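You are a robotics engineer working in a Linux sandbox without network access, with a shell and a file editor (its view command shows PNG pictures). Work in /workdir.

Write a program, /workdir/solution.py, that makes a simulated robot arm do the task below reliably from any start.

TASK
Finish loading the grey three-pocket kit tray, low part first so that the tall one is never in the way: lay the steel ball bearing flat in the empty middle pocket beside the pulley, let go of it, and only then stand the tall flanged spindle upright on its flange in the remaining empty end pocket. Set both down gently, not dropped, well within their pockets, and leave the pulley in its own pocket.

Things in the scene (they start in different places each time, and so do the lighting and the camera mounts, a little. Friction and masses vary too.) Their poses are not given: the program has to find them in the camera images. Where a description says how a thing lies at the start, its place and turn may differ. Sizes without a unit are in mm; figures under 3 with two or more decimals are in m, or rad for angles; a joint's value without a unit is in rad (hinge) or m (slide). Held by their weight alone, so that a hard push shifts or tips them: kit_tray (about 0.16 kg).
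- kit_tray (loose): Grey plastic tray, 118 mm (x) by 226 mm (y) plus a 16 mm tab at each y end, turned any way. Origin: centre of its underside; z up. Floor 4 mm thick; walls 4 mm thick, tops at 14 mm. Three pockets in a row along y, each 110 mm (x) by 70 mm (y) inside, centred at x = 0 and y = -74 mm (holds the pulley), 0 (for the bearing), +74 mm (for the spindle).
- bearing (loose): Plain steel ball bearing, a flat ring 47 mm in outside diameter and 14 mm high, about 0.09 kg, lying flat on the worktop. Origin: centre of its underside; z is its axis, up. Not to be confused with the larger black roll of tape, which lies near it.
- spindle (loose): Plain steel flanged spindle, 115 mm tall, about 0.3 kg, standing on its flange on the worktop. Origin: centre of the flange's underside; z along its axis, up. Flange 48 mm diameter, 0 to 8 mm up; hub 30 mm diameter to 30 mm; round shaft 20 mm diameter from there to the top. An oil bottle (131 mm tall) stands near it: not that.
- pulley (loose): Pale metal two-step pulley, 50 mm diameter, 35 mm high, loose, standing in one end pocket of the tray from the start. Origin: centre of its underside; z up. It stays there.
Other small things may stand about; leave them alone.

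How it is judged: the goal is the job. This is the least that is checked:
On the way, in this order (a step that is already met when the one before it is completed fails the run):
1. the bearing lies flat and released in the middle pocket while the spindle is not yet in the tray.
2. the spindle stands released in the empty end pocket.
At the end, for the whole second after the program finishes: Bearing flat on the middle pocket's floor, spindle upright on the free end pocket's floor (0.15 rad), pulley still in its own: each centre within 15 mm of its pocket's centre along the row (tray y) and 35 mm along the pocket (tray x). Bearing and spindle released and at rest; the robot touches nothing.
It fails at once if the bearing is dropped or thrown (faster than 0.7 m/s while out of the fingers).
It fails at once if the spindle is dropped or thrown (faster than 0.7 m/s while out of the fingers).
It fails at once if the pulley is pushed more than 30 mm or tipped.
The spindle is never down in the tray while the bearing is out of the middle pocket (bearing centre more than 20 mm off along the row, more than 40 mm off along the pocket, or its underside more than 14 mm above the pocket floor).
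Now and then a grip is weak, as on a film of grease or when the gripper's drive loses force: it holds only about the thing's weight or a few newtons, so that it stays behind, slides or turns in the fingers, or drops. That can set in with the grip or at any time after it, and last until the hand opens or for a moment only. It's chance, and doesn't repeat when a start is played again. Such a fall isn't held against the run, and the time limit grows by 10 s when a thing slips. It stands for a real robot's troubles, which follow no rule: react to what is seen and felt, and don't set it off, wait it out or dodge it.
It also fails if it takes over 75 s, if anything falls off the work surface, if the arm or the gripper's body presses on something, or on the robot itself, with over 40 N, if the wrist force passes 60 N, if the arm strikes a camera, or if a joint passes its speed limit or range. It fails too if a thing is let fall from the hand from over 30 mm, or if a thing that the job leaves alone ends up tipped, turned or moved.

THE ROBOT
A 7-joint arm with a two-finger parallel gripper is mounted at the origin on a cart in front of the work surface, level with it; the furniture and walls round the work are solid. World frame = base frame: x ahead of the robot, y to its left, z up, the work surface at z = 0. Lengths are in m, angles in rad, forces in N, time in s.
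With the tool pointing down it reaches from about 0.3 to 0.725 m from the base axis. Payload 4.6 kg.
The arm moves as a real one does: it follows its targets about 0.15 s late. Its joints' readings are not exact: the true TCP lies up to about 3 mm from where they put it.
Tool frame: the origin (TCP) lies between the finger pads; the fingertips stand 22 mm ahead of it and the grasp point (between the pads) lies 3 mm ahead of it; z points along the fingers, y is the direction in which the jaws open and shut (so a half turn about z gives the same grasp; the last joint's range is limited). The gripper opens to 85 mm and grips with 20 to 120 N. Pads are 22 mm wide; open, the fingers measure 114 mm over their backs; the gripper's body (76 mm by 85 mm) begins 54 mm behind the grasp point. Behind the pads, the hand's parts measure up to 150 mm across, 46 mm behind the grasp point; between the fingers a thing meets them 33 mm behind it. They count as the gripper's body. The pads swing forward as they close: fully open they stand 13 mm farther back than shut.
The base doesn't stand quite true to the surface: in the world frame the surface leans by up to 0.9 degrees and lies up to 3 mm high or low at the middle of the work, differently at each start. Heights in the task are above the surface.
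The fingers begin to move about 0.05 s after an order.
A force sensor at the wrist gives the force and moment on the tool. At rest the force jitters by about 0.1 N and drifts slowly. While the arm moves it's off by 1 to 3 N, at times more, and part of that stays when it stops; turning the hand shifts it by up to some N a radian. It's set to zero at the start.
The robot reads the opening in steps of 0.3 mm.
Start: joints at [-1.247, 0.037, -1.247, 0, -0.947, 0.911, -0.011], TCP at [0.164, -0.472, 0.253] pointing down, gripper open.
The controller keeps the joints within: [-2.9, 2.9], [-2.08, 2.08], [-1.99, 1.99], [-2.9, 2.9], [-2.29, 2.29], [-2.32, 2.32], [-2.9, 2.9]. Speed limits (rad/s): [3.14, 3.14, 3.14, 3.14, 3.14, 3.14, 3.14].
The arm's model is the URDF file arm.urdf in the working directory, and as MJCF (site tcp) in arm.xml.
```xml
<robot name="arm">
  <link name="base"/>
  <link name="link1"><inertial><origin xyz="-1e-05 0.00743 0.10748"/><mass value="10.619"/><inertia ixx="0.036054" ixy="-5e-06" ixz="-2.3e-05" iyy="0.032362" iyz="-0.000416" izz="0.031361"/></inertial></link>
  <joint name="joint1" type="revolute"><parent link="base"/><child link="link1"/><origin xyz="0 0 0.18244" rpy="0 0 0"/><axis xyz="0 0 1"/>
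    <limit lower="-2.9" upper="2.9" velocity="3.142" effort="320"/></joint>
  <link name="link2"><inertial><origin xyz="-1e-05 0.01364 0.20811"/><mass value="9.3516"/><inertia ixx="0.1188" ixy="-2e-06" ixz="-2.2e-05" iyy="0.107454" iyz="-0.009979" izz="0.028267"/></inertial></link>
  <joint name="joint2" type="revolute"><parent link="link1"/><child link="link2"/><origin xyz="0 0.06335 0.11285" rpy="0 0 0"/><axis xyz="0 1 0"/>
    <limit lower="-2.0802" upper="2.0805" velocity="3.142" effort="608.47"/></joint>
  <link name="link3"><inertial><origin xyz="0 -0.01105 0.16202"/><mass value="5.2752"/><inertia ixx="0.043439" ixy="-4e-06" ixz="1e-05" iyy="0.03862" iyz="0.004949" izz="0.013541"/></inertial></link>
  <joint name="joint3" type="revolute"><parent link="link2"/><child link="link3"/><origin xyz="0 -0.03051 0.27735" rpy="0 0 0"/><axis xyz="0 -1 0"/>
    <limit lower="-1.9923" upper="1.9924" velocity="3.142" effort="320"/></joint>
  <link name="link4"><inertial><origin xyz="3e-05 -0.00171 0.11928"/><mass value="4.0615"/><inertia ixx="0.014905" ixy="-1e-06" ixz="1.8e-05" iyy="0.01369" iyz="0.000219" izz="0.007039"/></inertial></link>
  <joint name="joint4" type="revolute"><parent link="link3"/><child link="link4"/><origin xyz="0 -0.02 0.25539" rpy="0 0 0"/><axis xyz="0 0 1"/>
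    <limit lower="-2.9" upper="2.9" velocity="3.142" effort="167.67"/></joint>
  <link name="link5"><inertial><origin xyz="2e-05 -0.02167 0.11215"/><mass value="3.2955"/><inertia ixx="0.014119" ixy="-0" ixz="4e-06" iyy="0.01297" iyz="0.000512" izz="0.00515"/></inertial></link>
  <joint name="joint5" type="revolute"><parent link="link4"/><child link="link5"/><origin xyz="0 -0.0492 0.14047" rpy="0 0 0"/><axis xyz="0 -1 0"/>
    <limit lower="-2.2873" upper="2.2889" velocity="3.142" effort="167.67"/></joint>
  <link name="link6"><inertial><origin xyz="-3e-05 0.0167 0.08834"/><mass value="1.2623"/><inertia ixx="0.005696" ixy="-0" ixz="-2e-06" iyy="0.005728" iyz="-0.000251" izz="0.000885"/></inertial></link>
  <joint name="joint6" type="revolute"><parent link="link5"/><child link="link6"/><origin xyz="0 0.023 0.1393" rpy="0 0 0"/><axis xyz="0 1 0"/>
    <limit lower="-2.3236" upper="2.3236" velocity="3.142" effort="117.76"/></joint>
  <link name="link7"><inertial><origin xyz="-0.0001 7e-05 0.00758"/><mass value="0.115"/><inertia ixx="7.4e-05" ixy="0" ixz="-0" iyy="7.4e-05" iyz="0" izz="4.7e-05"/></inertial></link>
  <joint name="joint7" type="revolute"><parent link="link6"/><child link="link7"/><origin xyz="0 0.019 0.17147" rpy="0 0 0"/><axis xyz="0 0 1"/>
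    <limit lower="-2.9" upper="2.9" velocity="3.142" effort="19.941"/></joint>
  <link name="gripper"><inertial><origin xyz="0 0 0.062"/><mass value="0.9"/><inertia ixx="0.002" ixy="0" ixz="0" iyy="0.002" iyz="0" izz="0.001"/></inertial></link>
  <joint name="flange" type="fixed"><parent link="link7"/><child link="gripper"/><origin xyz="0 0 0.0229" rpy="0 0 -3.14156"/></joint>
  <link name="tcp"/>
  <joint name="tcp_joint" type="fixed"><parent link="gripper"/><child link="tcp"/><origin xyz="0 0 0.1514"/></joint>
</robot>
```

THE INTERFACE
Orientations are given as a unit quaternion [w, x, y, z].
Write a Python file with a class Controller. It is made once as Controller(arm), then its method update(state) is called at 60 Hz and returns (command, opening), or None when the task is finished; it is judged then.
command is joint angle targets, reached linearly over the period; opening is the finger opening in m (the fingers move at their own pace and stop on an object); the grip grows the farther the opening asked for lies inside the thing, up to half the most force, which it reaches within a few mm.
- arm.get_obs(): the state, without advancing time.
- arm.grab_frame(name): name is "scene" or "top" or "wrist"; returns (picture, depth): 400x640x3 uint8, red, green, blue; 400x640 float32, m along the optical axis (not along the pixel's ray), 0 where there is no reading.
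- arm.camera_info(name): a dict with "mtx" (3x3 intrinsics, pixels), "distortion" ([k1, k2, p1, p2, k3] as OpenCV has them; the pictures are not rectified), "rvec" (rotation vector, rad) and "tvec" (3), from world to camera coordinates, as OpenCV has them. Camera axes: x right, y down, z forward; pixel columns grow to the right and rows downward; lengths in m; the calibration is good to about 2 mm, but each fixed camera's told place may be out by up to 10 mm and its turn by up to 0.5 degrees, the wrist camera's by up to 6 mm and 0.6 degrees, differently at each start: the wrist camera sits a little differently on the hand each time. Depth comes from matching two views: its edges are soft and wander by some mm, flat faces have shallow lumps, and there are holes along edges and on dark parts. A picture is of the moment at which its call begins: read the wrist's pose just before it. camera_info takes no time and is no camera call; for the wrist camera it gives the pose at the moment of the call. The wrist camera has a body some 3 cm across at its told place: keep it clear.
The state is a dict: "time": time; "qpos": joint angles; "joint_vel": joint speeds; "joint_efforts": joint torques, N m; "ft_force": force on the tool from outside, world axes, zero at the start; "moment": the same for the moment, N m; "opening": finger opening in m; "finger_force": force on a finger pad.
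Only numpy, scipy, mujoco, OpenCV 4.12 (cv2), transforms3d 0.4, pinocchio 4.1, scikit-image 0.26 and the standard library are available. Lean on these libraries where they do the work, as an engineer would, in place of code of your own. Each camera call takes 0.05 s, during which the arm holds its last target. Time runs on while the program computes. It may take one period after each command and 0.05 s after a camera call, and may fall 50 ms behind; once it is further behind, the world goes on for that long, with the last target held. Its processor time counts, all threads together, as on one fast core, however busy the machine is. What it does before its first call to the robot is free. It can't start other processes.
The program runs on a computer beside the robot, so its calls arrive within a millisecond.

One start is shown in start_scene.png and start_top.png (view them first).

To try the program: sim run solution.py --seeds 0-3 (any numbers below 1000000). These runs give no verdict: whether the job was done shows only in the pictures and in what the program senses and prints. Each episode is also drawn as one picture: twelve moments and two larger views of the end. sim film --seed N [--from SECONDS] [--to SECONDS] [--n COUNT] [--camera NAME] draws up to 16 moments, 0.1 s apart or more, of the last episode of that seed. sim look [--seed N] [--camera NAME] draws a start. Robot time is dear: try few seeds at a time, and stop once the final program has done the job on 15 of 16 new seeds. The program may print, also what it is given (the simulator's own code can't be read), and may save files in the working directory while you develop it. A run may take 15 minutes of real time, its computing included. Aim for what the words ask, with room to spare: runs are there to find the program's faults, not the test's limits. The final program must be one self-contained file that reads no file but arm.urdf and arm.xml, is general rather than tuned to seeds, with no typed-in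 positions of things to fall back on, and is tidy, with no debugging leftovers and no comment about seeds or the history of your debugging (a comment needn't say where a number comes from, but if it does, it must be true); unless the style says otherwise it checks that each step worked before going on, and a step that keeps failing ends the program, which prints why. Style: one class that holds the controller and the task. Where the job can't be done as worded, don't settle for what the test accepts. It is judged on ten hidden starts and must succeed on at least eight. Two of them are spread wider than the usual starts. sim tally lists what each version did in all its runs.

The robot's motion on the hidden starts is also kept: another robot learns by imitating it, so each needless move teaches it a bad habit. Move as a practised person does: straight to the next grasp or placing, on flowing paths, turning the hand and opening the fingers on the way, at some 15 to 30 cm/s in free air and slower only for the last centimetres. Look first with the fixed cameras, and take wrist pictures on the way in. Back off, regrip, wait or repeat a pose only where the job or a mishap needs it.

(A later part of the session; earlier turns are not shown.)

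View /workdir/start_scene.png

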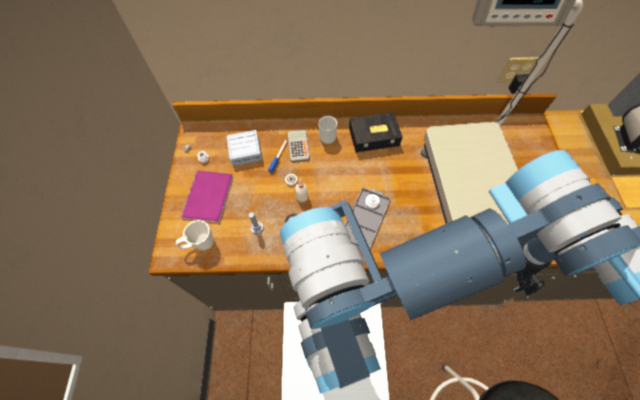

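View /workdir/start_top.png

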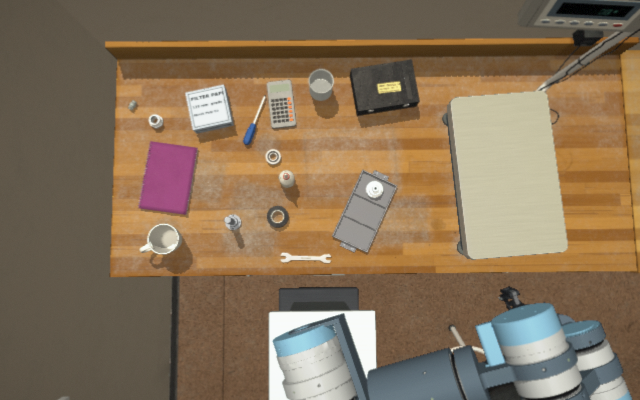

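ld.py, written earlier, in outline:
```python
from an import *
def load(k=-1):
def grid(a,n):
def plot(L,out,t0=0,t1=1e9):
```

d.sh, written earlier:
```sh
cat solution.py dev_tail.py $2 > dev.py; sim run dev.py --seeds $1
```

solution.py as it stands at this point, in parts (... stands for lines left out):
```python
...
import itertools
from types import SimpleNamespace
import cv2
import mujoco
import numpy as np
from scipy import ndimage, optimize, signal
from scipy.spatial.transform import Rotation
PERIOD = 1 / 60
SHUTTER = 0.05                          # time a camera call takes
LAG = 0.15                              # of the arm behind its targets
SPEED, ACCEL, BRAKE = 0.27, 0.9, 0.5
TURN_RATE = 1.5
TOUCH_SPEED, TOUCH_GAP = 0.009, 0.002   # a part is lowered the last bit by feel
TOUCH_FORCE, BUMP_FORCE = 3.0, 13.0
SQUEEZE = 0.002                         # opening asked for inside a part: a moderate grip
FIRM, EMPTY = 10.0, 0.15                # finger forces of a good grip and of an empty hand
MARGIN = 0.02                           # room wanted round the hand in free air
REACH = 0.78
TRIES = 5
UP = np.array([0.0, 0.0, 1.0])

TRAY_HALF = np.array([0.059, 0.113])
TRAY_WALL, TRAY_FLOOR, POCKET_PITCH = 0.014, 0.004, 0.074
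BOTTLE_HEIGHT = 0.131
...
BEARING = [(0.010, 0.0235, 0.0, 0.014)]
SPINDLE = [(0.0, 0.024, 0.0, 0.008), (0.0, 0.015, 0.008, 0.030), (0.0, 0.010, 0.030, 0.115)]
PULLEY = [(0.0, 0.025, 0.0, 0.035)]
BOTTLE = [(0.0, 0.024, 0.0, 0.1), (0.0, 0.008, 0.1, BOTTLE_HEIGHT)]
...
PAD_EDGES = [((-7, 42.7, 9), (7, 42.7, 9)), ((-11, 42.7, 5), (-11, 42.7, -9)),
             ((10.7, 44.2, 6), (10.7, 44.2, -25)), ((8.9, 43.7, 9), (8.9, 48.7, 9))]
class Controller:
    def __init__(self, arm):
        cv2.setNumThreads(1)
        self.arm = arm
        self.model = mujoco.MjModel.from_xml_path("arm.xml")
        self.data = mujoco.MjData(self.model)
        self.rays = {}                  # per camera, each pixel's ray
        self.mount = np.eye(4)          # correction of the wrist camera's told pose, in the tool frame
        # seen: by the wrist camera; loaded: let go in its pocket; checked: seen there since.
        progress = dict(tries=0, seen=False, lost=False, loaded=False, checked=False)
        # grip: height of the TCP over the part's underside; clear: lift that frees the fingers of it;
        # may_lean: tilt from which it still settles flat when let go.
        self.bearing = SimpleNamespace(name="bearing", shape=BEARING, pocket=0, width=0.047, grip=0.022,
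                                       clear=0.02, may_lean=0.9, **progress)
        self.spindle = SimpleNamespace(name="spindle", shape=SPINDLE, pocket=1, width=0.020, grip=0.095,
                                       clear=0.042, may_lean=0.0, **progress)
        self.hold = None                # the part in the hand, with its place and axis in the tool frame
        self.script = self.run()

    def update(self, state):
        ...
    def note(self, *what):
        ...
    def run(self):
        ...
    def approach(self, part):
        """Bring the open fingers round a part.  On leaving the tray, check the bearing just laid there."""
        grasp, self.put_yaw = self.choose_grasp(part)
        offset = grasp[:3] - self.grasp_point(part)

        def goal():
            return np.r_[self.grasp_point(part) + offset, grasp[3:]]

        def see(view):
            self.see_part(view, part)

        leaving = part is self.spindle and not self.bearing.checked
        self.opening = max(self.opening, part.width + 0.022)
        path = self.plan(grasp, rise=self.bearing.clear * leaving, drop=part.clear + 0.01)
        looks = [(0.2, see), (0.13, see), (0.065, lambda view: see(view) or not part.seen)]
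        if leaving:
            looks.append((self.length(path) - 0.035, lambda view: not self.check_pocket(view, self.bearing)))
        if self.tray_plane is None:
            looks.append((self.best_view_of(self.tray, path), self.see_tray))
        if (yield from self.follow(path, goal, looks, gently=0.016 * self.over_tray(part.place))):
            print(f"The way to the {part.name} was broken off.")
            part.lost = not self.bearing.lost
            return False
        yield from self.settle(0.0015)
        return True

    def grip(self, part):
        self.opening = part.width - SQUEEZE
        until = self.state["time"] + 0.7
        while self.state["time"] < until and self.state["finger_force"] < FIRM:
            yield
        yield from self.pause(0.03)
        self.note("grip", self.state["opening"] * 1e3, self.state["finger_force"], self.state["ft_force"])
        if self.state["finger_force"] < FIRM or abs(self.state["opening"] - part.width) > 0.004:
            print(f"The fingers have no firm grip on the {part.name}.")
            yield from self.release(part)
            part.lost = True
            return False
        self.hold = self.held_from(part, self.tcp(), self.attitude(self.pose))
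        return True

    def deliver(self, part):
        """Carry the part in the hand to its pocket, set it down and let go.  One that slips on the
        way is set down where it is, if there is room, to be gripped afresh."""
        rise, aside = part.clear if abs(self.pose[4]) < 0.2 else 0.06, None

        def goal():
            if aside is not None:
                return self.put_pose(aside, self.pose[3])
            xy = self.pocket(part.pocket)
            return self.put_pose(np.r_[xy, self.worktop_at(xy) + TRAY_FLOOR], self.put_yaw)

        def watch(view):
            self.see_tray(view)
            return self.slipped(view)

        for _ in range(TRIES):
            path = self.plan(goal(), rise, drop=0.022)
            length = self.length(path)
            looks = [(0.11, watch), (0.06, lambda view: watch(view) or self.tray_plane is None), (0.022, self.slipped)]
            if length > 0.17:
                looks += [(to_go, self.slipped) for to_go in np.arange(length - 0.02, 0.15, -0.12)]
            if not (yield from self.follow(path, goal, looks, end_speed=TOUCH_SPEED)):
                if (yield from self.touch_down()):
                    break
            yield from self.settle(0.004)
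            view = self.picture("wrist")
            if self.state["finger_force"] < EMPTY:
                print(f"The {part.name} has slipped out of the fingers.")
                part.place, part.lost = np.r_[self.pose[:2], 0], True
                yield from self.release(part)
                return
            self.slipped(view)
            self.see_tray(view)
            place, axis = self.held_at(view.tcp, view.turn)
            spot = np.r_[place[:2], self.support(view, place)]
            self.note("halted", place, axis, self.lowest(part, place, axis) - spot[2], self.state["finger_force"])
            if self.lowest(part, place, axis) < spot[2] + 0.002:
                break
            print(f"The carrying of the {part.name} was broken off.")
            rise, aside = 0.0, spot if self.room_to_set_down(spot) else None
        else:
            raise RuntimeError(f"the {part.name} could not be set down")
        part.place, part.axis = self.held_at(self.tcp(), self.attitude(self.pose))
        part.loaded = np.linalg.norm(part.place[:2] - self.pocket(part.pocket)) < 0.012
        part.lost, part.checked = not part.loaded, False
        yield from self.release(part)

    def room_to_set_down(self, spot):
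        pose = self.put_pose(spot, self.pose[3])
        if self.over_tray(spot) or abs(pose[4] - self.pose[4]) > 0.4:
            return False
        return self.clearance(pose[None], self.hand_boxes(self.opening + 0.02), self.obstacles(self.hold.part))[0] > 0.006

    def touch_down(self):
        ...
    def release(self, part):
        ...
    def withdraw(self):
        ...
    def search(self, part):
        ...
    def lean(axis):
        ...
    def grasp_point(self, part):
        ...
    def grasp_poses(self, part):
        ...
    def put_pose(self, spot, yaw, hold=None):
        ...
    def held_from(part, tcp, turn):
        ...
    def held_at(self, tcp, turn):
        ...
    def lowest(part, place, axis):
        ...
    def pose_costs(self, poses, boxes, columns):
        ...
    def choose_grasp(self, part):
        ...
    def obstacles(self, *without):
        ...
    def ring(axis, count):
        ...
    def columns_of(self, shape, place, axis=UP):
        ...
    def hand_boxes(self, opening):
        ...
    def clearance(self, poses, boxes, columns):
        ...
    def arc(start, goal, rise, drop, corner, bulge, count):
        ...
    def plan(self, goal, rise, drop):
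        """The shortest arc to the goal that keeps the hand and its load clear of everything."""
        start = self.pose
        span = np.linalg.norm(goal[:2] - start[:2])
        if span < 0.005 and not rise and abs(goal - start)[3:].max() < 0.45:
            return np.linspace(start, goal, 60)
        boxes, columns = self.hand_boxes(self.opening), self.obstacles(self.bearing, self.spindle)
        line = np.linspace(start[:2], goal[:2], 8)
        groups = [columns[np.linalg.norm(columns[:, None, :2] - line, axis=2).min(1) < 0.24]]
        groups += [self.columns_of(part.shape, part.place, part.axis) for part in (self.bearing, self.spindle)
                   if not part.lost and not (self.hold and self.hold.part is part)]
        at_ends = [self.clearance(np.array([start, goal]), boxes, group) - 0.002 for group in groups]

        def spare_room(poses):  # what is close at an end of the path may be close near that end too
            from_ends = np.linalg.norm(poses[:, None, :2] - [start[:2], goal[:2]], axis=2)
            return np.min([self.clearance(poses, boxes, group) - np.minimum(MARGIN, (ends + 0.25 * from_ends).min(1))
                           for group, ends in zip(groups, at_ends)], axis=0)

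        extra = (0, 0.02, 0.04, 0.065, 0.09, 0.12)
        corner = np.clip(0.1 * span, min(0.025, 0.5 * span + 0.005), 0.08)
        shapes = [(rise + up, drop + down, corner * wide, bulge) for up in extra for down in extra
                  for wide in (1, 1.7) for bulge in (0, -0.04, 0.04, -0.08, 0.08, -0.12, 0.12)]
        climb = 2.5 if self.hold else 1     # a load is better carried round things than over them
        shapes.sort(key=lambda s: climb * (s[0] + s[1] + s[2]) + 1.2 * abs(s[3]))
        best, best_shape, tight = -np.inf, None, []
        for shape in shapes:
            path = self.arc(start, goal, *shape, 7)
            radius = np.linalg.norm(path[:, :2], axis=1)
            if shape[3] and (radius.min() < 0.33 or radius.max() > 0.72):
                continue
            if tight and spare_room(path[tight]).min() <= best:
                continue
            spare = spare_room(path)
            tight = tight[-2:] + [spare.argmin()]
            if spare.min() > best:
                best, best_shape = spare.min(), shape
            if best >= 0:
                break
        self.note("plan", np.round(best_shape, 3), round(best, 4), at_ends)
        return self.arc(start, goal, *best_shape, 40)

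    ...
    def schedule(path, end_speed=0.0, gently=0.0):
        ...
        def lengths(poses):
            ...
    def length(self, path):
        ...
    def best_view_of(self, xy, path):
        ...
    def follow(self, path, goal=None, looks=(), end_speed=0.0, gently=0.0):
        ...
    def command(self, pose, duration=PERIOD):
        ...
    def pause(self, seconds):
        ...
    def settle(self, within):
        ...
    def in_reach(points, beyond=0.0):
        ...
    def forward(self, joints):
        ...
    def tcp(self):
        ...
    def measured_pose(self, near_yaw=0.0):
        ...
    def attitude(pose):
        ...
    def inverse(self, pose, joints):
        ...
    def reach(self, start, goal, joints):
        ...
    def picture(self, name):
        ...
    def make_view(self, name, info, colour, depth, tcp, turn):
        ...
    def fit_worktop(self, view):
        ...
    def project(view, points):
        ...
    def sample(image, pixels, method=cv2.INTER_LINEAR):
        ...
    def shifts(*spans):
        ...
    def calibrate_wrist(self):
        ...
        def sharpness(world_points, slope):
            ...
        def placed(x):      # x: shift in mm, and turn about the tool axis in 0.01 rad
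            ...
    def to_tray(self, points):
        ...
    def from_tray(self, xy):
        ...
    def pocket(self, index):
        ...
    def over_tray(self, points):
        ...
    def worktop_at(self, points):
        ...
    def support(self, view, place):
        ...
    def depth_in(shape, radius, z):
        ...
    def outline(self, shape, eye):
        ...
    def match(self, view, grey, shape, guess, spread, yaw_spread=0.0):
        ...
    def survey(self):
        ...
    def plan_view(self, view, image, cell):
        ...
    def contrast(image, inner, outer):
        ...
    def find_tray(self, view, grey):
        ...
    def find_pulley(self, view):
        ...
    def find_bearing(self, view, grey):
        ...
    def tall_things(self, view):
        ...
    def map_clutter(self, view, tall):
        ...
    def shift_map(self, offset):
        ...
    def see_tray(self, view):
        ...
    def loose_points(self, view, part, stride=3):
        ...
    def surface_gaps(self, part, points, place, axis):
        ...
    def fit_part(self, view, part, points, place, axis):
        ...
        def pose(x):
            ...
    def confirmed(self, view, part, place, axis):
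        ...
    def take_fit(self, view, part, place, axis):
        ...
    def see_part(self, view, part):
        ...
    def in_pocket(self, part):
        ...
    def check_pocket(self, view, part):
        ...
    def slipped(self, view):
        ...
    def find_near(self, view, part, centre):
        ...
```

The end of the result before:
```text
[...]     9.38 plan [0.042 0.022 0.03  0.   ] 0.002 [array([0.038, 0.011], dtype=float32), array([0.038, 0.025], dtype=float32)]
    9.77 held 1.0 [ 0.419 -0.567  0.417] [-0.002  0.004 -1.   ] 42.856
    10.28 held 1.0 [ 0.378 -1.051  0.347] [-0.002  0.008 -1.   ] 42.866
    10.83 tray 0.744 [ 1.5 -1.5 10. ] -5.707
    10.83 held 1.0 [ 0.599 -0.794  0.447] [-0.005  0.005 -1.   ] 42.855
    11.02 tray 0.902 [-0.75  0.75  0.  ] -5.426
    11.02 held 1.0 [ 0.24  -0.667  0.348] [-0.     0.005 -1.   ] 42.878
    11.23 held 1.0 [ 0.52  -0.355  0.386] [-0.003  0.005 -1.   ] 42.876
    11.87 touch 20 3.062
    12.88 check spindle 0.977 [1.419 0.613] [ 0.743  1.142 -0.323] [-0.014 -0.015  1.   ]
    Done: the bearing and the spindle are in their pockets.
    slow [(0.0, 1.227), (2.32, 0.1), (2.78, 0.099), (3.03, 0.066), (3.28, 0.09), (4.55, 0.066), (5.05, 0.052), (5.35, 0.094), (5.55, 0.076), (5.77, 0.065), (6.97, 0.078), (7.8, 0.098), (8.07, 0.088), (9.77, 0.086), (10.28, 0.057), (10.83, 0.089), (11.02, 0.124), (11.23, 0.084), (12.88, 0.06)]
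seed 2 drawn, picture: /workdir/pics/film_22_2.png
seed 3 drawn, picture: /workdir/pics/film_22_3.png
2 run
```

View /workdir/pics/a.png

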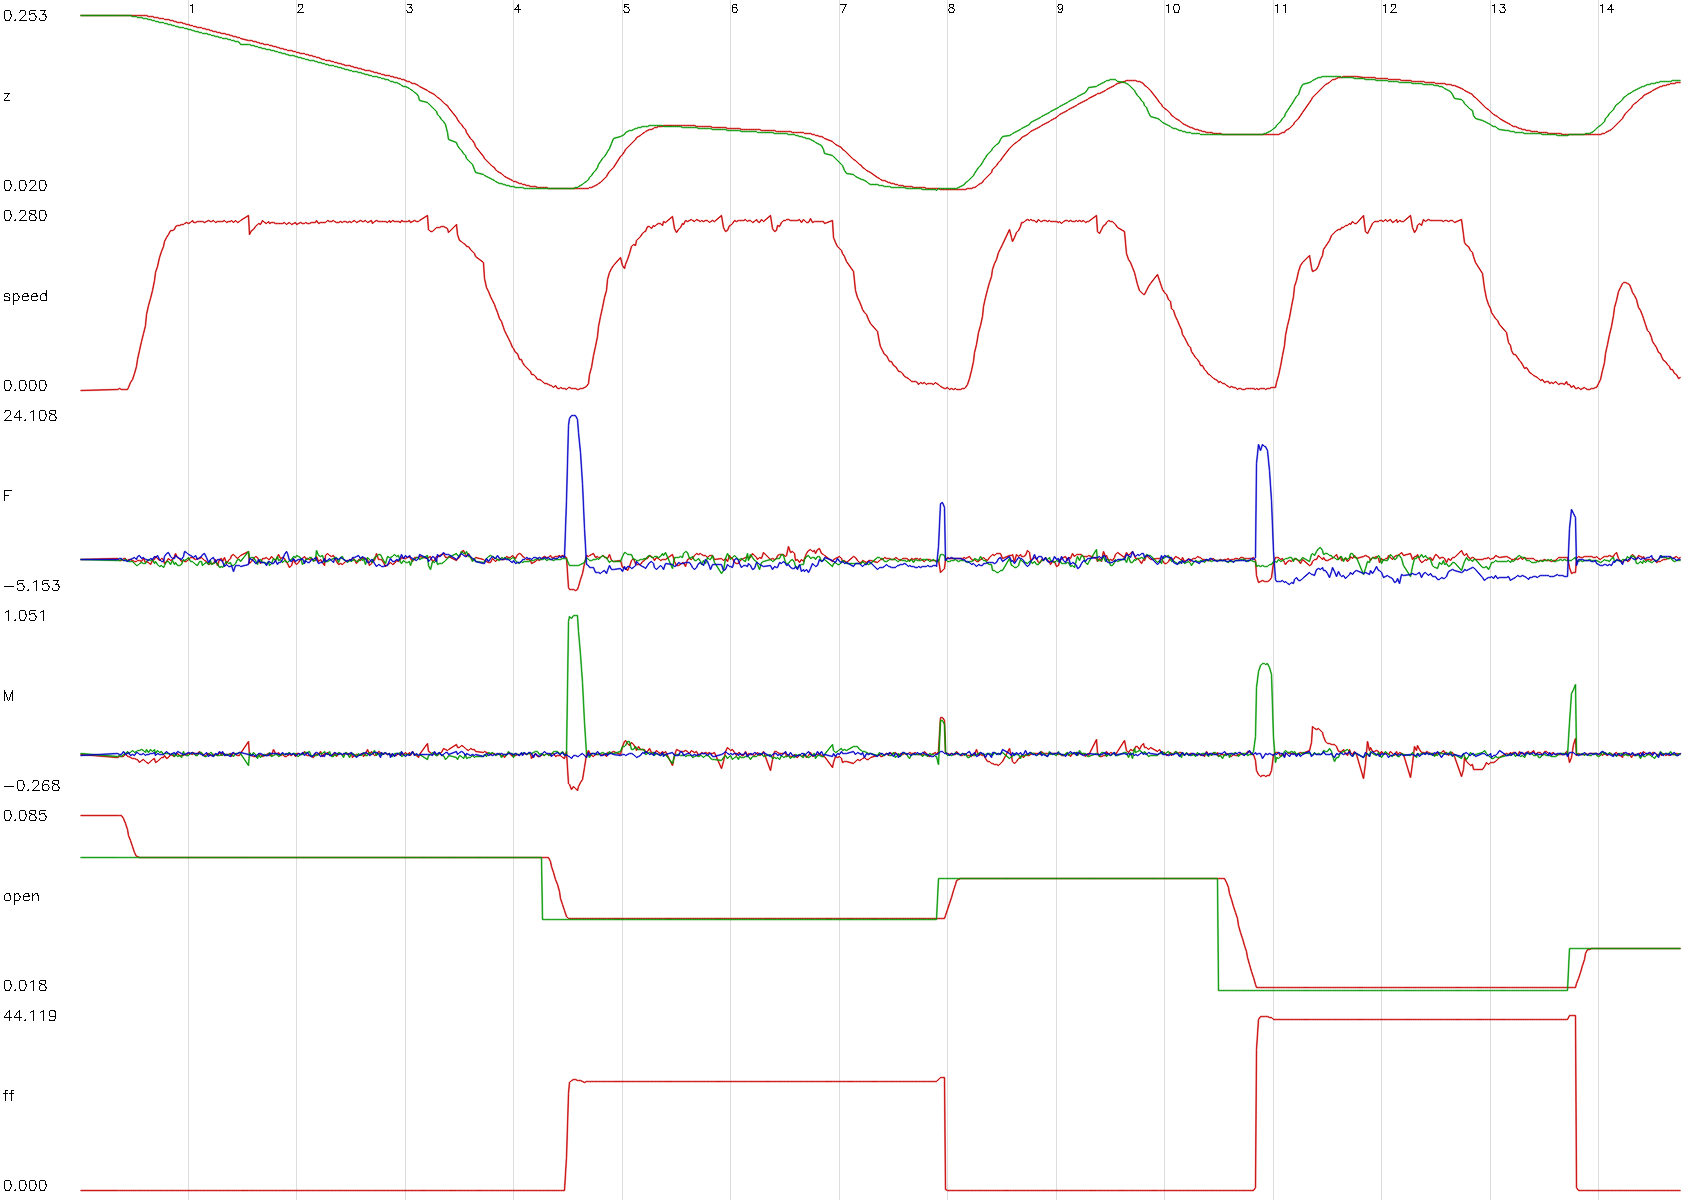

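```bash
cd /workdir; cat > ed.py <<'E'
s=open('solution.py').read()
def rep(a,b):
    global s
    assert s.count(a)==1,(s.count(a),a);s=s.replace(a,b);open('solution.py','w').write(s)
def between(a,b,new):
    global s
    i=s.index(a);j=s.index(b,i);s=s[:i]+new+s[j:];open('solution.py','w').write(s)
E
python - <<'E'
from ed import *
rep("SQUEEZE = 0.002                         # opening asked for inside a part: a moderate grip\n","")
rep("part.width - SQUEEZE","part.width - part.squeeze")
between("        # grip: height","        self.hold = None",'''        # squeeze: how far inside it the opening is asked for, which gives a grip of about 30 N;
        # grip: height of the TCP over its underside; clear: lift that frees the fingers of it;
        # may_lean: tilt from which it still settles flat when let go.
        self.bearing = SimpleNamespace(name="bearing", shape=BEARING, pocket=0, width=0.047, squeeze=0.002,
                                       grip=0.022, clear=0.02, may_lean=0.9, **progress)
        self.spindle = SimpleNamespace(name="spindle", shape=SPINDLE, pocket=1, width=0.020, squeeze=0.0014,
                                       grip=0.095, clear=0.042, may_lean=0.0, **progress)
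''')
rep("(0.06, lambda view: watch(view) or self.tray_plane is None)","(0.06, watch)")
rep('''        for _ in range(TRIES):
            path = self.plan(goal(), rise''','''        if self.tray_plane is None:
            yield from self.inspect_tray(rise)
            rise = 0.0
        for _ in range(TRIES):
            path = self.plan(goal(), rise''')
rep('''    def room_to_set_down''','''    def inspect_tray(self, rise):
        """Look at the tray from above it; needed only if the picture taken in passing was no good."""
        ahead = np.array([np.cos(self.put_yaw), np.sin(self.put_yaw)])
        yield from self.follow(self.plan(np.r_[self.tray[:2] - 0.05 * ahead, 0.2, self.put_yaw, 0], rise, drop=0.0))
        yield from self.settle(0.003)
        self.see_tray(self.picture("wrist"))
        if self.tray_plane is None:
            raise RuntimeError("the wrist camera does not find the tray")

    def room_to_set_down''')
rep('''            self.see_part(view, part)

''','''            if self.tray_plane is None:
                self.see_tray(view)
            self.see_part(view, part)

''')
rep('''round(best, 4), at_ends)''','''round(float(best), 4), np.array(at_ends).ravel())''')
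E
cat > knock.py <<'E'
C1=Controller
class Controller(C1):
    knocked=False
    def grip(self,part):
        if part is self.spindle and not self.knocked:
            self.knocked=True
            cols=self.obstacles(part); best=None
            for sg in (1,-1):
                d=sg*self.attitude(self.pose)[:2,1]
                c=min(np.linalg.norm(cols[:,:2]-part.place[:2]-d*k,axis=1).min() for k in (.05,.09,.13))
                if best is None or c>best[0]:best=(c,d)
            self.opening=.085;yield from self.pause(.4)
            p=self.pose.copy();p[2]+=.0;p[:2]+=best[1]*.095
            yield from self.follow(np.linspace(self.pose,p,60),gently=1)
            yield from self.pause(.3)
            part.lost=True
            return False
        return (yield from super().grip(part))
E
cat > loose.py <<'E'
C1=Controller
class Controller(C1):
    done={}
    def update(self,st):
        r=super().update(st)
        if r and self.hold:
            p=self.hold.part;t0=self.done.setdefault(p.name,st['time'])
            a,b={'bearing':(.2,.35),'spindle':(.9,.95)}[p.name]
            if a<st['time']-t0<b: return r[0],p.width+.0003
        return r
E
sh d.sh 4 knock.py | grep -v slow; sh d.sh 5 loose.py | grep -v slow
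```

```text
seed 4: ran (28.11 s, 0.76 s of it while the program computed)
  peaks (forces smoothed over 0.04 s; joint_speed as a share of its limit): {'wrist_N': 22.8, 'joint_speed': 0.29}
  printed:
    0.00 survey {'tray': (array([ 0.519, -0.097,  0.5  ]), 0.933145734998915), 'bearing': (array([0.433, 0.271, 0.   ]), 0.8983508023348722), 'spindle': (array([0.536, 0.265, 0.   ]), 0.9461578255269065)}
    0.00 pulley -1.4553833
    0.20 plan [0.    0.03  0.079 0.   ] 0.002 [ 0.038  0.031  0.038 -0.002  0.038  0.028]
    1.97 tray 0.931 [ 8.75  1.25 20.  ] 2.821
    3.02 see bearing 0.44 [-4.52  -2.851 -0.738] [-0.015  0.014  1.   ]
    3.28 see bearing 1.0 [-3.919 -3.609 -0.783] [ 0.011 -0.001  1.   ]
    3.53 see bearing 1.0 [ 0.396 -0.386 -0.998] [0.019 0.    1.   ]
    4.42 grip 45.724 25.938 [-3.833 -1.668 24.316]
    4.42 plan [ 0.02   0.022  0.064 -0.12 ] 0.002 [0.03  0.011 0.028 0.038]
    The bearing has slipped out of the fingers.
    Looking for the bearing.
    5.12 tray 0.0 [-15. -15. -40.] 0.452
    5.12 find 1.0 [0.438 0.266 0.002] [0.001 0.003 1.   ] [1.   1.   0.06 0.03 0.   0.  ]
    5.23 tray 0.0 [-15. -15. -40.] 0.464
    5.23 find 1.0 [0.438 0.266 0.002] [0.01  0.003 1.   ] [1.   1.   0.08 0.03 0.   0.  ]
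    5.23 plan [0.    0.03  0.008 0.   ] 0.002 [ 0.038  0.029  0.027 -0.002  0.027  0.026]
    6.51 grip 45.44 25.608 [-3.171 -2.389 23.312]
    6.51 plan [ 0.02   0.022  0.063 -0.12 ] 0.002 [0.029 0.011 0.027 0.038]
    The bearing has slipped out of the fingers.
    Looking for the bearing.
    7.21 tray 0.0 [-15. -15. -40.] 0.578
    7.21 find 1.0 [0.438 0.264 0.002] [ 0.009 -0.005  1.   ] [1.   1.   0.19 0.08 0.   0.  ]
    7.31 tray 0.0 [-15. -15. -40.] 0.555
    7.31 find 1.0 [0.438 0.264 0.002] [ 0.01  -0.001  1.   ] [1.   1.   0.27 0.03 0.   0.  ]
    7.31 plan [0.    0.03  0.008 0.   ] 0.002 [ 0.038  0.027  0.027 -0.002  0.026  0.024]
    8.51 grip 45.44 24.964 [-2.696 -1.634 22.576]
    8.51 plan [ 0.02   0.022  0.063 -0.12 ] 0.001 [0.027 0.011 0.026 0.038]
    8.89 held 1.0 [ 0.059 -0.137  0.775] [ 0.006 -0.006 -1.   ] 24.867
    9.36 held 1.0 [ 0.16  -0.218  0.878] [ 0.002 -0.008 -1.   ] 24.872
    9.81 held 1.0 [ 0.116 -0.118  0.953] [ 0.011 -0.018 -1.   ] 24.872
    10.24 held 1.0 [ 0.135 -0.178  0.921] [ 0.007 -0.01  -1.   ] 24.873
    10.47 tray 0.545 [-8.25 13.5  -5.  ] 2.516
    10.47 held 1.0 [ 0.155 -0.29   0.944] [-0.002 -0.015 -1.   ] 24.874
    10.66 tray 0.084 [-0.75  0.   -5.  ] 2.459
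    10.66 held 1.0 [ 0.017 -0.229  1.022] [ 0.    -0.018 -1.   ] 24.874
    10.88 held 1.0 [ 0.194 -0.303  0.925] [ 0.001 -0.018 -1.   ] 24.864
    11.56 touch 23 11.41
    11.69 plan [0.02  0.052 0.036 0.   ] 0.0 [ 0.012  0.038 -0.002  0.038  0.038 -0.002]
    12.14 check bearing 1.0 [0.011 0.304] [ 0.07  -0.173 -0.701] [ 0.013 -0.005  1.   ]
    13.06 see spindle 0.215 [ -8.532 -10.167   0.601] [0.078 0.111 0.991]
    13.31 see spindle 0.872 [ 0.5    2.108 -0.202] [0.012 0.001 1.   ]
    13.61 see spindle 1.0 [-0.794 -0.341 -0.867] [0.009 0.001 1.   ]
    Looking for the spindle.
    20.39 tray 0.0 [-15. -15. -40.] 0.648
    20.39 find 1.0 [0.488 0.233 0.002] [-0.    -0.002  1.   ] [1.   1.   0.48 0.26 0.22 0.22]
    20.62 tray 0.0 [-15. -15. -40.] 0.592
    20.62 find 1.0 [0.487 0.233 0.002] [0.01  0.002 1.   ] [1.   1.   0.42 0.29 0.22 0.2 ]
    20.62 plan [0.02  0.052 0.021 0.   ] 0.001 [ 0.034  0.038  0.038  0.038 -0.002 -0.002]
    21.21 see spindle 1.0 [ 0.14   0.063 -0.116] [ 0.004 -0.     1.   ]
    21.62 see spindle 0.989 [-0.106  0.116 -0.237] [0.005 0.001 1.   ]
    22.84 grip 19.312 28.208 [-1.055 -0.409 12.924]
    22.84 plan [0.042 0.022 0.04  0.04 ] 0.002 [0.038 0.011 0.038 0.024]
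    23.23 held 1.0 [-0.157  0.599  0.332] [ 0.007 -0.013 -1.   ] 27.247
    23.73 held 1.0 [0.157 0.59  0.453] [ 0.002 -0.011 -1.   ] 27.295
    24.16 held 1.0 [-0.217  0.436  0.341] [ 0.007 -0.009 -1.   ] 27.291
    24.69 tray 0.921 [ 0.75 -2.25  5.  ] 2.687
    24.69 held 1.0 [0.079 0.452 0.515] [ 0.004 -0.008 -1.   ] 27.282
    24.89 tray 0.92 [  0.   0. -10.] 3.04
    24.89 held 1.0 [ 0.23  -0.386  0.478] [ 0.001  0.001 -1.   ] 27.284
    25.11 held 1.0 [0.028 0.559 0.456] [ 0.001 -0.01  -1.   ] 27.28
    25.74 touch 20 10.31
    26.76 check spindle 1.0 [-0.274 -0.002] [ 0.098  0.105 -0.462] [0.008 0.001 1.   ]
    Done: the bearing and the spindle are in their pockets.
seed 4 drawn, picture: /workdir/pics/film_23_4.png
1 run
seed 5: ran (18.84 s, 0.11 s of it while the program computed)
  peaks (forces smoothed over 0.04 s; joint_speed as a share of its limit): {'wrist_N': 22.91, 'joint_speed': 0.24}
  printed:
    0.00 survey {'tray': (array([ 0.578, -0.218,  1.792]), 0.8758873409695096), 'bearing': (array([0.515, 0.207, 0.   ]), 0.8769737425304595), 'spindle': (array([0.531, 0.003, 0.   ]), 0.9349415162030388)}
    0.00 pulley -1.5682869
    0.12 plan [0.    0.03  0.076 0.   ] 0.002 [ 0.038  0.038  0.038 -0.002  0.038  0.038]
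    1.18 tray 0.935 [ 0.   7.5 10. ] -6.226
    2.85 see bearing 1.0 [-3.707 -5.609 -0.761] [ 0.004 -0.021  1.   ]
    3.10 see bearing 1.0 [ 0.216 -0.656 -0.754] [ 0.018 -0.021  1.   ]
    3.35 see bearing 1.0 [ 0.231 -0.529 -0.563] [ 0.003 -0.02   1.   ]
    4.22 grip 45.724 28.006 [-5.842 -2.628 24.228]
    4.22 plan [0.02  0.022 0.042 0.04 ] 0.001 [0.038 0.011 0.038 0.038]
    The bearing has slipped out of the fingers.
    Looking for the bearing.
    4.93 tray 0.0 [-15. -15. -40.] -6.361
    4.93 find 1.0 [ 0.513  0.207 -0.001] [ 0.004 -0.01   1.   ] [1.   1.   0.65 0.   0.  ]
    5.03 tray 0.0 [-15. -15. -40.] -6.474
    5.03 find 1.0 [ 0.513  0.207 -0.001] [0.004 0.001 1.   ] [1. 1. 0. 0.]
    5.03 plan [0.   0.03 0.01 0.  ] 0.002 [ 0.038  0.038  0.028 -0.002  0.038  0.038]
    6.17 grip 45.724 28.456 [-5.194 -2.363 24.153]
    6.17 plan [0.02  0.022 0.042 0.04 ] 0.001 [0.038 0.011 0.038 0.038]
    6.55 held 1.0 [-0.299 -0.059  0.587] [ 0.004  0.011 -1.   ] 16.264
    7.02 held 1.0 [-0.15  -0.394  0.571] [ 0.001  0.012 -1.   ] 16.063
    7.47 held 1.0 [-0.199  0.072  0.686] [ 0.006  0.012 -1.   ] 16.054
    8.00 tray 0.927 [-1.5  -3.75  0.  ] -6.077
    8.00 held 1.0 [-0.473 -0.03   0.585] [ 0.006  0.001 -1.   ] 16.054
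    8.20 tray 0.922 [0. 0. 5.] -5.932
    8.20 held 1.0 [-0.276 -0.014  0.671] [ 0.001  0.016 -1.   ] 16.052
    8.42 held 1.0 [-0.304 -0.001  0.756] [-0.003  0.007 -1.   ] 16.045
    9.23 touch 31 3.37
    9.37 plan [0.02  0.052 0.042 0.   ] 0.002 [ 0.012  0.038 -0.002  0.038  0.038 -0.002]
    9.82 check bearing 1.0 [-0.204  0.441] [ 0.134  0.202 -0.746] [-0.009 -0.018  1.   ]
    10.28 see spindle 1.0 [ 2.13   0.352 -0.224] [ 0.002 -0.018  1.   ]
    10.55 see spindle 1.0 [ 0.007  1.24  -0.211] [ 0.005 -0.017  1.   ]
    10.85 see spindle 1.0 [-0.371  0.425  0.01 ] [ 0.014 -0.021  1.   ]
    11.87 grip 19.312 29.1 [-1.299  1.004 11.78 ]
    11.87 plan [0.042 0.022 0.025 0.   ] 0.002 [0.038 0.011 0.038 0.025]
    12.25 held 1.0 [-1.478  0.647 22.655] [ 0.014 -0.011 -1.   ] 15.732
    The spindle has slipped out of the fingers.
    Looking for the spindle.
    12.72 tray 0.849 [ 1.5  -0.75  5.  ] -6.624
    12.72 find 0.764 [ 0.528  0.004 -0.003] [ 0.003 -0.014  1.   ] [0.76 0.76 0.22 0.19 0.17]
    12.83 tray 0.812 [  0.   0. -10.] -6.692
    12.83 find 0.882 [ 0.528  0.003 -0.003] [-0.001 -0.006  1.   ] [0.88 0.88 0.23 0.2  0.14]
    12.83 plan [0.    0.052 0.014 0.   ] 0.002 [ 0.038  0.038  0.038  0.038  0.018 -0.002]
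    13.31 see spindle 1.0 [-0.102  0.569  0.01 ] [ 0.009 -0.01   1.   ]
    14.22 grip 19.312 29.321 [-1.576  1.039 14.233]
    14.22 plan [0.042 0.022 0.025 0.   ] 0.002 [0.038 0.011 0.038 0.026]
    14.61 held 1.0 [ 0.173 -0.491 -0.37 ] [-0.005  0.003 -1.   ] 28.378
    15.14 held 0.99 [ 0.057 -0.116 -0.247] [-0.003 -0.006 -1.   ] 28.408
    15.41 tray 0.929 [-0.75  0.75  0.  ] -6.267
    15.41 held 1.0 [-0.103 -0.388 -0.298] [-0.002 -0.002 -1.   ] 28.393
    15.61 tray 0.93 [-0.75 -0.75  5.  ] -6.149
    15.61 held 1.0 [ 0.289 -0.105 -0.178] [-0.006 -0.004 -1.   ] 28.395
    15.82 held 1.0 [-0.144 -0.14  -0.296] [-0.002 -0.001 -1.   ] 28.394
    16.48 touch 21 9.548
    17.49 check spindle 1.0 [-0.418  0.134] [-0.259  0.394 -0.002] [ 0.008 -0.015  1.   ]
    Done: the bearing and the spindle are in their pockets.
seed 5 drawn, picture: /workdir/pics/film_24_5.png
1 run
```

```bash
cd /workdir; cat > tr.py <<'E'
from ld import *
import sys
L,F=load(int(sys.argv[1]))
for a,b in zip(sys.argv[2::2],sys.argv[3::2]):
  print()
  for s,p,o,t in L:
    if float(a)<s['time']<float(b):print(f"{s['time']:.2f} z{t[2]*1e3:.1f} cmd{o*1e3:.1f} o{s['opening']*1e3:.1f} ff{s['finger_force']:.2f} Fz{s['ft_force'][2]:.1f}",end=' | ')
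E
python tr.py -2 4.3 5.2 6.4 7.2 8.4 8.9; echo; python tr.py -1 6.1 6.6 11.8 12.8
```

```text

4.32 z24.7 cmd45.0 o53.4 ff0.00 Fz-0.1 | 4.33 z24.7 cmd45.0 o51.1 ff0.00 Fz-0.0 | 4.35 z24.6 cmd45.0 o48.6 ff0.00 Fz0.0 | 4.37 z24.6 cmd45.0 o46.3 ff6.98 Fz5.8 | 4.38 z24.7 cmd45.0 o45.7 ff22.84 Fz20.6 | 4.40 z24.7 cmd45.0 o45.7 ff25.44 Fz23.7 | 4.42 z24.7 cmd45.0 o45.7 ff25.94 Fz24.3 | 4.43 z24.7 cmd45.0 o45.4 ff26.01 Fz24.3 | 4.45 z24.7 cmd45.0 o45.4 ff26.03 Fz24.4 | 4.47 z24.7 cmd45.0 o45.4 ff26.00 Fz23.7 | 4.48 z24.7 cmd45.0 o45.4 ff25.95 Fz22.1 | 4.50 z24.7 cmd45.0 o45.4 ff25.85 Fz19.0 | 4.52 z24.8 cmd45.0 o45.4 ff25.64 Fz13.0 | 4.53 z24.8 cmd45.0 o45.4 ff25.41 Fz4.6 | 4.55 z24.9 cmd45.0 o45.4 ff25.54 Fz-1.3 | 4.57 z25.2 cmd45.0 o45.4 ff25.64 Fz-1.6 | 4.58 z25.6 cmd45.0 o45.4 ff25.66 Fz-1.9 | 4.60 z26.2 cmd45.0 o45.4 ff25.66 Fz-2.2 | 4.62 z27.1 cmd45.0 o45.4 ff25.66 Fz-2.1 | 4.63 z28.3 cmd45.0 o45.4 ff25.66 Fz-1.9 | 4.65 z29.7 cmd45.0 o45.7 ff22.09 Fz-2.0 | 4.67 z31.4 cmd45.0 o46.3 ff9.65 Fz-2.0 | 4.68 z33.4 cmd45.0 o46.3 ff6.41 Fz-2.1 | 4.70 z35.6 cmd45.0 o46.3 ff4.57 Fz-1.2 | 4.72 z38.0 cmd45.0 o46.3 ff3.00 Fz-1.7 | 4.73 z40.7 cmd45.0 o46.3 ff0.83 Fz-0.4 | 4.75 z43.5 cmd45.0 o45.7 ff0.00 Fz0.2 | 4.77 z46.4 cmd45.0 o45.2 ff0.00 Fz0.4 | 4.78 z49.2 cmd45.0 o45.2 ff0.00 Fz1.4 | 4.80 z51.9 cmd45.0 o45.2 ff0.00 Fz1.4 | 4.82 z54.4 cmd45.0 o44.9 ff0.00 Fz1.8 | 4.83 z56.7 cmd45.0 o44.9 ff0.00 Fz2.0 | 4.85 z58.6 cmd45.0 o44.9 ff0.00 Fz1.9 | 4.87 z60.3 cmd45.0 o44.9 ff0.00 Fz1.7 | 4.88 z61.7 cmd45.0 o44.9 ff0.00 Fz1.1 | 4.90 z62.8 cmd45.0 o44.9 ff0.00 Fz0.6 | 4.92 z63.7 cmd61.0 o44.9 ff0.00 Fz0.7 | 4.98 z65.7 cmd61.0 o44.9 ff0.00 Fz0.2 | 5.00 z66.0 cmd61.0 o44.9 ff0.00 Fz0.0 | 5.02 z66.2 cmd61.0 o44.9 ff0.00 Fz-0.1 | 5.03 z66.4 cmd61.0 o46.3 ff0.00 Fz-0.1 | 5.05 z66.5 cmd61.0 o48.6 ff0.00 Fz-0.1 | 5.07 z66.6 cmd61.0 o50.8 ff0.00 Fz-0.1 | 5.08 z66.7 cmd61.0 o53.4 ff0.00 Fz-0.1 | 5.10 z66.7 cmd61.0 o55.7 ff0.00 Fz-0.2 | 5.12 z66.8 cmd61.0 o58.2 ff0.00 Fz-0.3 | 
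6.41 z24.7 cmd45.0 o53.4 ff0.00 Fz0.3 | 6.42 z24.6 cmd45.0 o51.1 ff0.00 Fz0.2 | 6.44 z24.6 cmd45.0 o48.6 ff0.00 Fz0.4 | 6.46 z24.6 cmd45.0 o46.3 ff6.66 Fz5.1 | 6.47 z24.7 cmd45.0 o45.7 ff22.35 Fz19.4 | 6.49 z24.7 cmd45.0 o45.7 ff25.09 Fz22.9 | 6.51 z24.7 cmd45.0 o45.4 ff25.61 Fz23.3 | 6.53 z24.7 cmd45.0 o45.4 ff25.67 Fz23.2 | 6.54 z24.7 cmd45.0 o45.4 ff25.70 Fz23.5 | 6.56 z24.7 cmd45.0 o45.4 ff25.70 Fz23.4 | 6.58 z24.7 cmd45.0 o45.4 ff25.63 Fz21.8 | 6.59 z24.7 cmd45.0 o45.4 ff25.53 Fz18.9 | 6.61 z24.8 cmd45.0 o45.4 ff25.32 Fz13.1 | 6.62 z24.8 cmd45.0 o45.4 ff25.15 Fz4.8 | 6.64 z24.9 cmd45.0 o45.4 ff25.26 Fz-0.9 | 6.66 z25.2 cmd45.0 o45.4 ff25.37 Fz-1.2 | 6.67 z25.6 cmd45.0 o45.4 ff25.39 Fz-1.6 | 6.69 z26.2 cmd45.0 o45.4 ff25.39 Fz-1.9 | 6.71 z27.1 cmd45.0 o45.4 ff25.39 Fz-1.9 | 6.72 z28.3 cmd45.0 o45.4 ff25.39 Fz-2.0 | 6.74 z29.7 cmd45.0 o45.4 ff25.39 Fz-1.8 | 6.76 z31.4 cmd45.0 o46.0 ff14.64 Fz-2.1 | 6.78 z33.4 cmd45.0 o46.3 ff7.61 Fz-2.3 | 6.79 z35.6 cmd45.0 o46.3 ff6.04 Fz-2.3 | 6.81 z38.0 cmd45.0 o46.3 ff4.88 Fz-2.1 | 6.83 z40.7 cmd45.0 o46.3 ff3.30 Fz-0.6 | 6.84 z43.5 cmd45.0 o46.0 ff0.00 Fz-0.4 | 6.86 z46.4 cmd45.0 o45.4 ff0.00 Fz-0.2 | 6.88 z49.2 cmd45.0 o45.2 ff0.00 Fz-0.2 | 6.89 z51.9 cmd45.0 o45.2 ff0.00 Fz0.9 | 6.91 z54.4 cmd45.0 o44.9 ff0.00 Fz1.0 | 6.92 z56.7 cmd45.0 o44.9 ff0.00 Fz1.6 | 6.94 z58.6 cmd45.0 o44.9 ff0.00 Fz1.7 | 6.96 z60.3 cmd45.0 o44.9 ff0.00 Fz1.4 | 6.97 z61.7 cmd45.0 o44.9 ff0.00 Fz0.8 | 6.99 z62.8 cmd45.0 o44.9 ff0.00 Fz0.8 | 7.01 z63.6 cmd61.0 o44.9 ff0.00 Fz0.9 | 7.08 z65.7 cmd61.0 o44.9 ff0.00 Fz0.5 | 7.09 z66.0 cmd61.0 o44.9 ff0.00 Fz0.2 | 7.11 z66.2 cmd61.0 o44.9 ff0.00 Fz0.1 | 7.12 z66.4 cmd61.0 o46.3 ff0.00 Fz0.1 | 7.14 z66.5 cmd61.0 o48.6 ff0.00 Fz0.2 | 7.16 z66.6 cmd61.0 o50.8 ff0.00 Fz0.2 | 7.17 z66.7 cmd61.0 o53.4 ff0.00 Fz0.1 | 7.19 z66.7 cmd61.0 o55.7 ff0.00 Fz0.1 | 
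8.41 z24.7 cmd45.0 o53.4 ff0.00 Fz0.0 | 8.43 z24.7 cmd45.0 o51.1 ff0.00 Fz-0.0 | 8.44 z24.6 cmd45.0 o48.6 ff0.00 Fz0.1 | 8.46 z24.6 cmd45.0 o46.3 ff4.92 Fz4.4 | 8.47 z24.7 cmd45.0 o45.7 ff21.58 Fz19.2 | 8.49 z24.7 cmd45.0 o45.4 ff24.44 Fz22.3 | 8.51 z24.7 cmd45.0 o45.4 ff24.96 Fz22.6 | 8.53 z24.7 cmd45.0 o45.4 ff25.04 Fz22.5 | 8.54 z24.7 cmd45.0 o45.4 ff25.06 Fz22.8 | 8.56 z24.7 cmd45.0 o45.4 ff25.06 Fz22.6 | 8.57 z24.7 cmd45.0 o45.4 ff25.00 Fz21.2 | 8.59 z24.7 cmd45.0 o45.4 ff24.90 Fz18.2 | 8.61 z24.8 cmd45.0 o45.4 ff24.70 Fz12.4 | 8.62 z24.9 cmd45.0 o45.4 ff24.55 Fz3.9 | 8.64 z24.9 cmd45.0 o45.4 ff24.73 Fz-1.3 | 8.66 z25.2 cmd45.0 o45.4 ff24.83 Fz-1.4 | 8.68 z25.6 cmd45.0 o45.4 ff24.85 Fz-1.8 | 8.69 z26.2 cmd45.0 o45.4 ff24.86 Fz-2.0 | 8.71 z27.1 cmd45.0 o45.4 ff24.86 Fz-1.8 | 8.72 z28.3 cmd45.0 o45.4 ff24.86 Fz-1.9 | 8.74 z29.7 cmd45.0 o45.4 ff24.86 Fz-2.4 | 8.76 z31.4 cmd45.0 o45.4 ff24.86 Fz-2.4 | 8.78 z33.4 cmd45.0 o45.4 ff24.86 Fz-1.6 | 8.79 z35.6 cmd45.0 o45.4 ff24.86 Fz-1.7 | 8.81 z38.1 cmd45.0 o45.4 ff24.86 Fz-1.7 | 8.82 z40.7 cmd45.0 o45.4 ff24.86 Fz-1.9 | 8.84 z43.6 cmd45.0 o45.4 ff24.87 Fz-1.7 | 8.86 z46.6 cmd45.0 o45.4 ff24.87 Fz-1.3 | 8.88 z49.7 cmd45.0 o45.4 ff24.87 Fz-0.9 | 8.89 z52.9 cmd45.0 o45.4 ff24.87 Fz-0.7 | 

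6.12 z21.9 cmd45.0 o46.3 ff9.93 Fz9.7 | 6.13 z22.0 cmd45.0 o45.7 ff25.47 Fz22.0 | 6.15 z22.0 cmd45.0 o45.7 ff27.97 Fz23.9 | 6.17 z22.0 cmd45.0 o45.7 ff28.46 Fz24.2 | 6.18 z22.0 cmd45.0 o45.7 ff28.55 Fz24.1 | 6.20 z21.9 cmd45.0 o45.7 ff28.56 Fz23.9 | 6.22 z22.0 cmd45.0 o45.7 ff28.54 Fz23.5 | 6.23 z22.0 cmd45.0 o45.7 ff28.49 Fz21.9 | 6.25 z22.0 cmd45.0 o45.7 ff28.38 Fz18.8 | 6.27 z22.1 cmd45.0 o45.7 ff28.24 Fz13.1 | 6.28 z22.1 cmd45.0 o45.4 ff28.02 Fz5.2 | 6.30 z22.2 cmd45.0 o45.4 ff28.11 Fz-1.2 | 6.32 z22.4 cmd45.0 o45.4 ff28.24 Fz-1.7 | 6.33 z22.8 cmd45.0 o45.4 ff28.27 Fz-1.8 | 6.35 z23.4 cmd45.0 o45.4 ff28.27 Fz-2.0 | 6.37 z24.3 cmd45.0 o45.4 ff28.27 Fz-2.1 | 6.38 z25.5 cmd45.0 o45.4 ff28.27 Fz-2.1 | 6.40 z26.9 cmd45.0 o45.4 ff28.27 Fz-2.4 | 6.42 z28.6 cmd45.0 o45.4 ff28.27 Fz-2.1 | 6.43 z30.5 cmd45.0 o45.4 ff28.27 Fz-2.2 | 6.45 z32.7 cmd45.0 o45.4 ff27.87 Fz-2.4 | 6.47 z35.2 cmd45.0 o46.0 ff19.16 Fz-2.2 | 6.48 z37.8 cmd45.0 o46.0 ff18.47 Fz-1.9 | 6.50 z40.6 cmd45.0 o46.0 ff17.78 Fz-1.7 | 6.52 z43.5 cmd45.0 o46.0 ff16.55 Fz-1.6 | 6.53 z46.5 cmd45.0 o46.0 ff16.60 Fz-2.0 | 6.55 z49.5 cmd45.0 o46.0 ff16.26 Fz-1.3 | 
11.82 z91.9 cmd18.6 o20.2 ff0.56 Fz1.0 | 11.83 z91.9 cmd18.6 o19.3 ff22.25 Fz10.4 | 11.85 z91.9 cmd18.6 o19.3 ff28.52 Fz13.0 | 11.87 z91.9 cmd18.6 o19.3 ff29.10 Fz11.8 | 11.88 z91.9 cmd18.6 o19.3 ff29.24 Fz12.5 | 11.90 z91.9 cmd18.6 o19.3 ff29.25 Fz11.5 | 11.92 z91.9 cmd18.6 o19.3 ff29.25 Fz11.9 | 11.93 z91.9 cmd18.6 o19.3 ff29.26 Fz11.8 | 11.95 z91.9 cmd18.6 o19.3 ff29.26 Fz11.6 | 11.97 z91.9 cmd18.6 o19.3 ff29.08 Fz9.8 | 11.98 z92.0 cmd18.6 o19.3 ff28.54 Fz4.6 | 12.00 z92.1 cmd18.6 o19.3 ff27.92 Fz-1.4 | 12.02 z92.3 cmd18.6 o19.3 ff27.95 Fz-2.7 | 12.03 z92.8 cmd18.6 o19.3 ff28.18 Fz-3.2 | 12.05 z93.4 cmd18.6 o19.3 ff28.45 Fz-3.8 | 12.07 z94.3 cmd18.6 o19.3 ff28.57 Fz-4.1 | 12.08 z95.5 cmd18.6 o19.3 ff28.59 Fz-4.4 | 12.10 z96.9 cmd18.6 o19.3 ff28.60 Fz-3.7 | 12.12 z98.6 cmd18.6 o19.3 ff28.59 Fz-3.4 | 12.13 z100.5 cmd18.6 o19.3 ff28.02 Fz-3.1 | 12.15 z102.8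 cmd18.6 o19.3 ff27.17 Fz-2.6 | 12.17 z105.2 cmd18.6 o19.3 ff26.06 Fz-2.9 | 12.18 z107.9 cmd18.6 o19.3 ff24.65 Fz-2.3 | 12.20 z110.8 cmd18.6 o19.3 ff22.93 Fz-1.8 | 12.22 z113.7 cmd18.6 o19.3 ff20.90 Fz-1.4 | 12.23 z116.8 cmd18.6 o19.3 ff18.52 Fz-1.0 | 12.25 z119.9 cmd18.6 o19.3 ff15.73 Fz-1.2 | 12.32 z132.3 cmd18.6 o18.7 ff3.94 Fz0.7 | 12.33 z134.9 cmd18.6 o18.7 ff0.00 Fz1.4 | 12.35 z137.4 cmd18.6 o18.7 ff0.00 Fz0.7 | 12.37 z139.8 cmd18.6 o18.7 ff0.00 Fz0.6 | 12.38 z142.0 cmd18.6 o18.5 ff0.00 Fz1.3 | 12.40 z144.0 cmd18.6 o18.5 ff0.00 Fz1.4 | 12.42 z145.8 cmd18.6 o18.5 ff0.00 Fz1.6 | 12.43 z147.4 cmd18.6 o18.5 ff0.00 Fz0.7 | 12.45 z148.6 cmd18.6 o18.5 ff0.00 Fz0.4 | 12.47 z149.7 cmd18.6 o18.5 ff0.00 Fz0.5 | 12.48 z150.5 cmd18.6 o18.5 ff0.00 Fz0.4 | 12.50 z151.1 cmd18.6 o18.5 ff0.00 Fz0.6 | 12.52 z151.7 cmd18.6 o18.5 ff0.00 Fz0.4 | 12.53 z152.0 cmd34.0 o18.5 ff0.00 Fz0.3 | 12.60 z152.8 cmd34.0 o18.5 ff0.00 Fz0.4 | 12.62 z152.9 cmd34.0 o18.5 ff0.00 Fz0.4 | 12.63 z153.0 cmd34.0 o18.5 ff0.00 Fz0.4 | 12.65 z153.0 cmd34.0 o19.9 ff0.00 Fz0.4 | 12.67 z153.1 cmd34.0 o22.2 ff0.00 Fz0.3 | 12.68 z153.1 cmd34.0 o24.4 ff0.00 Fz0.3 | 12.70 z153.1 cmd34.0 o27.0 ff0.00 Fz0.3 | 12.72 z153.2 cmd34.0 o29.5 ff0.00 Fz0.4 |
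```

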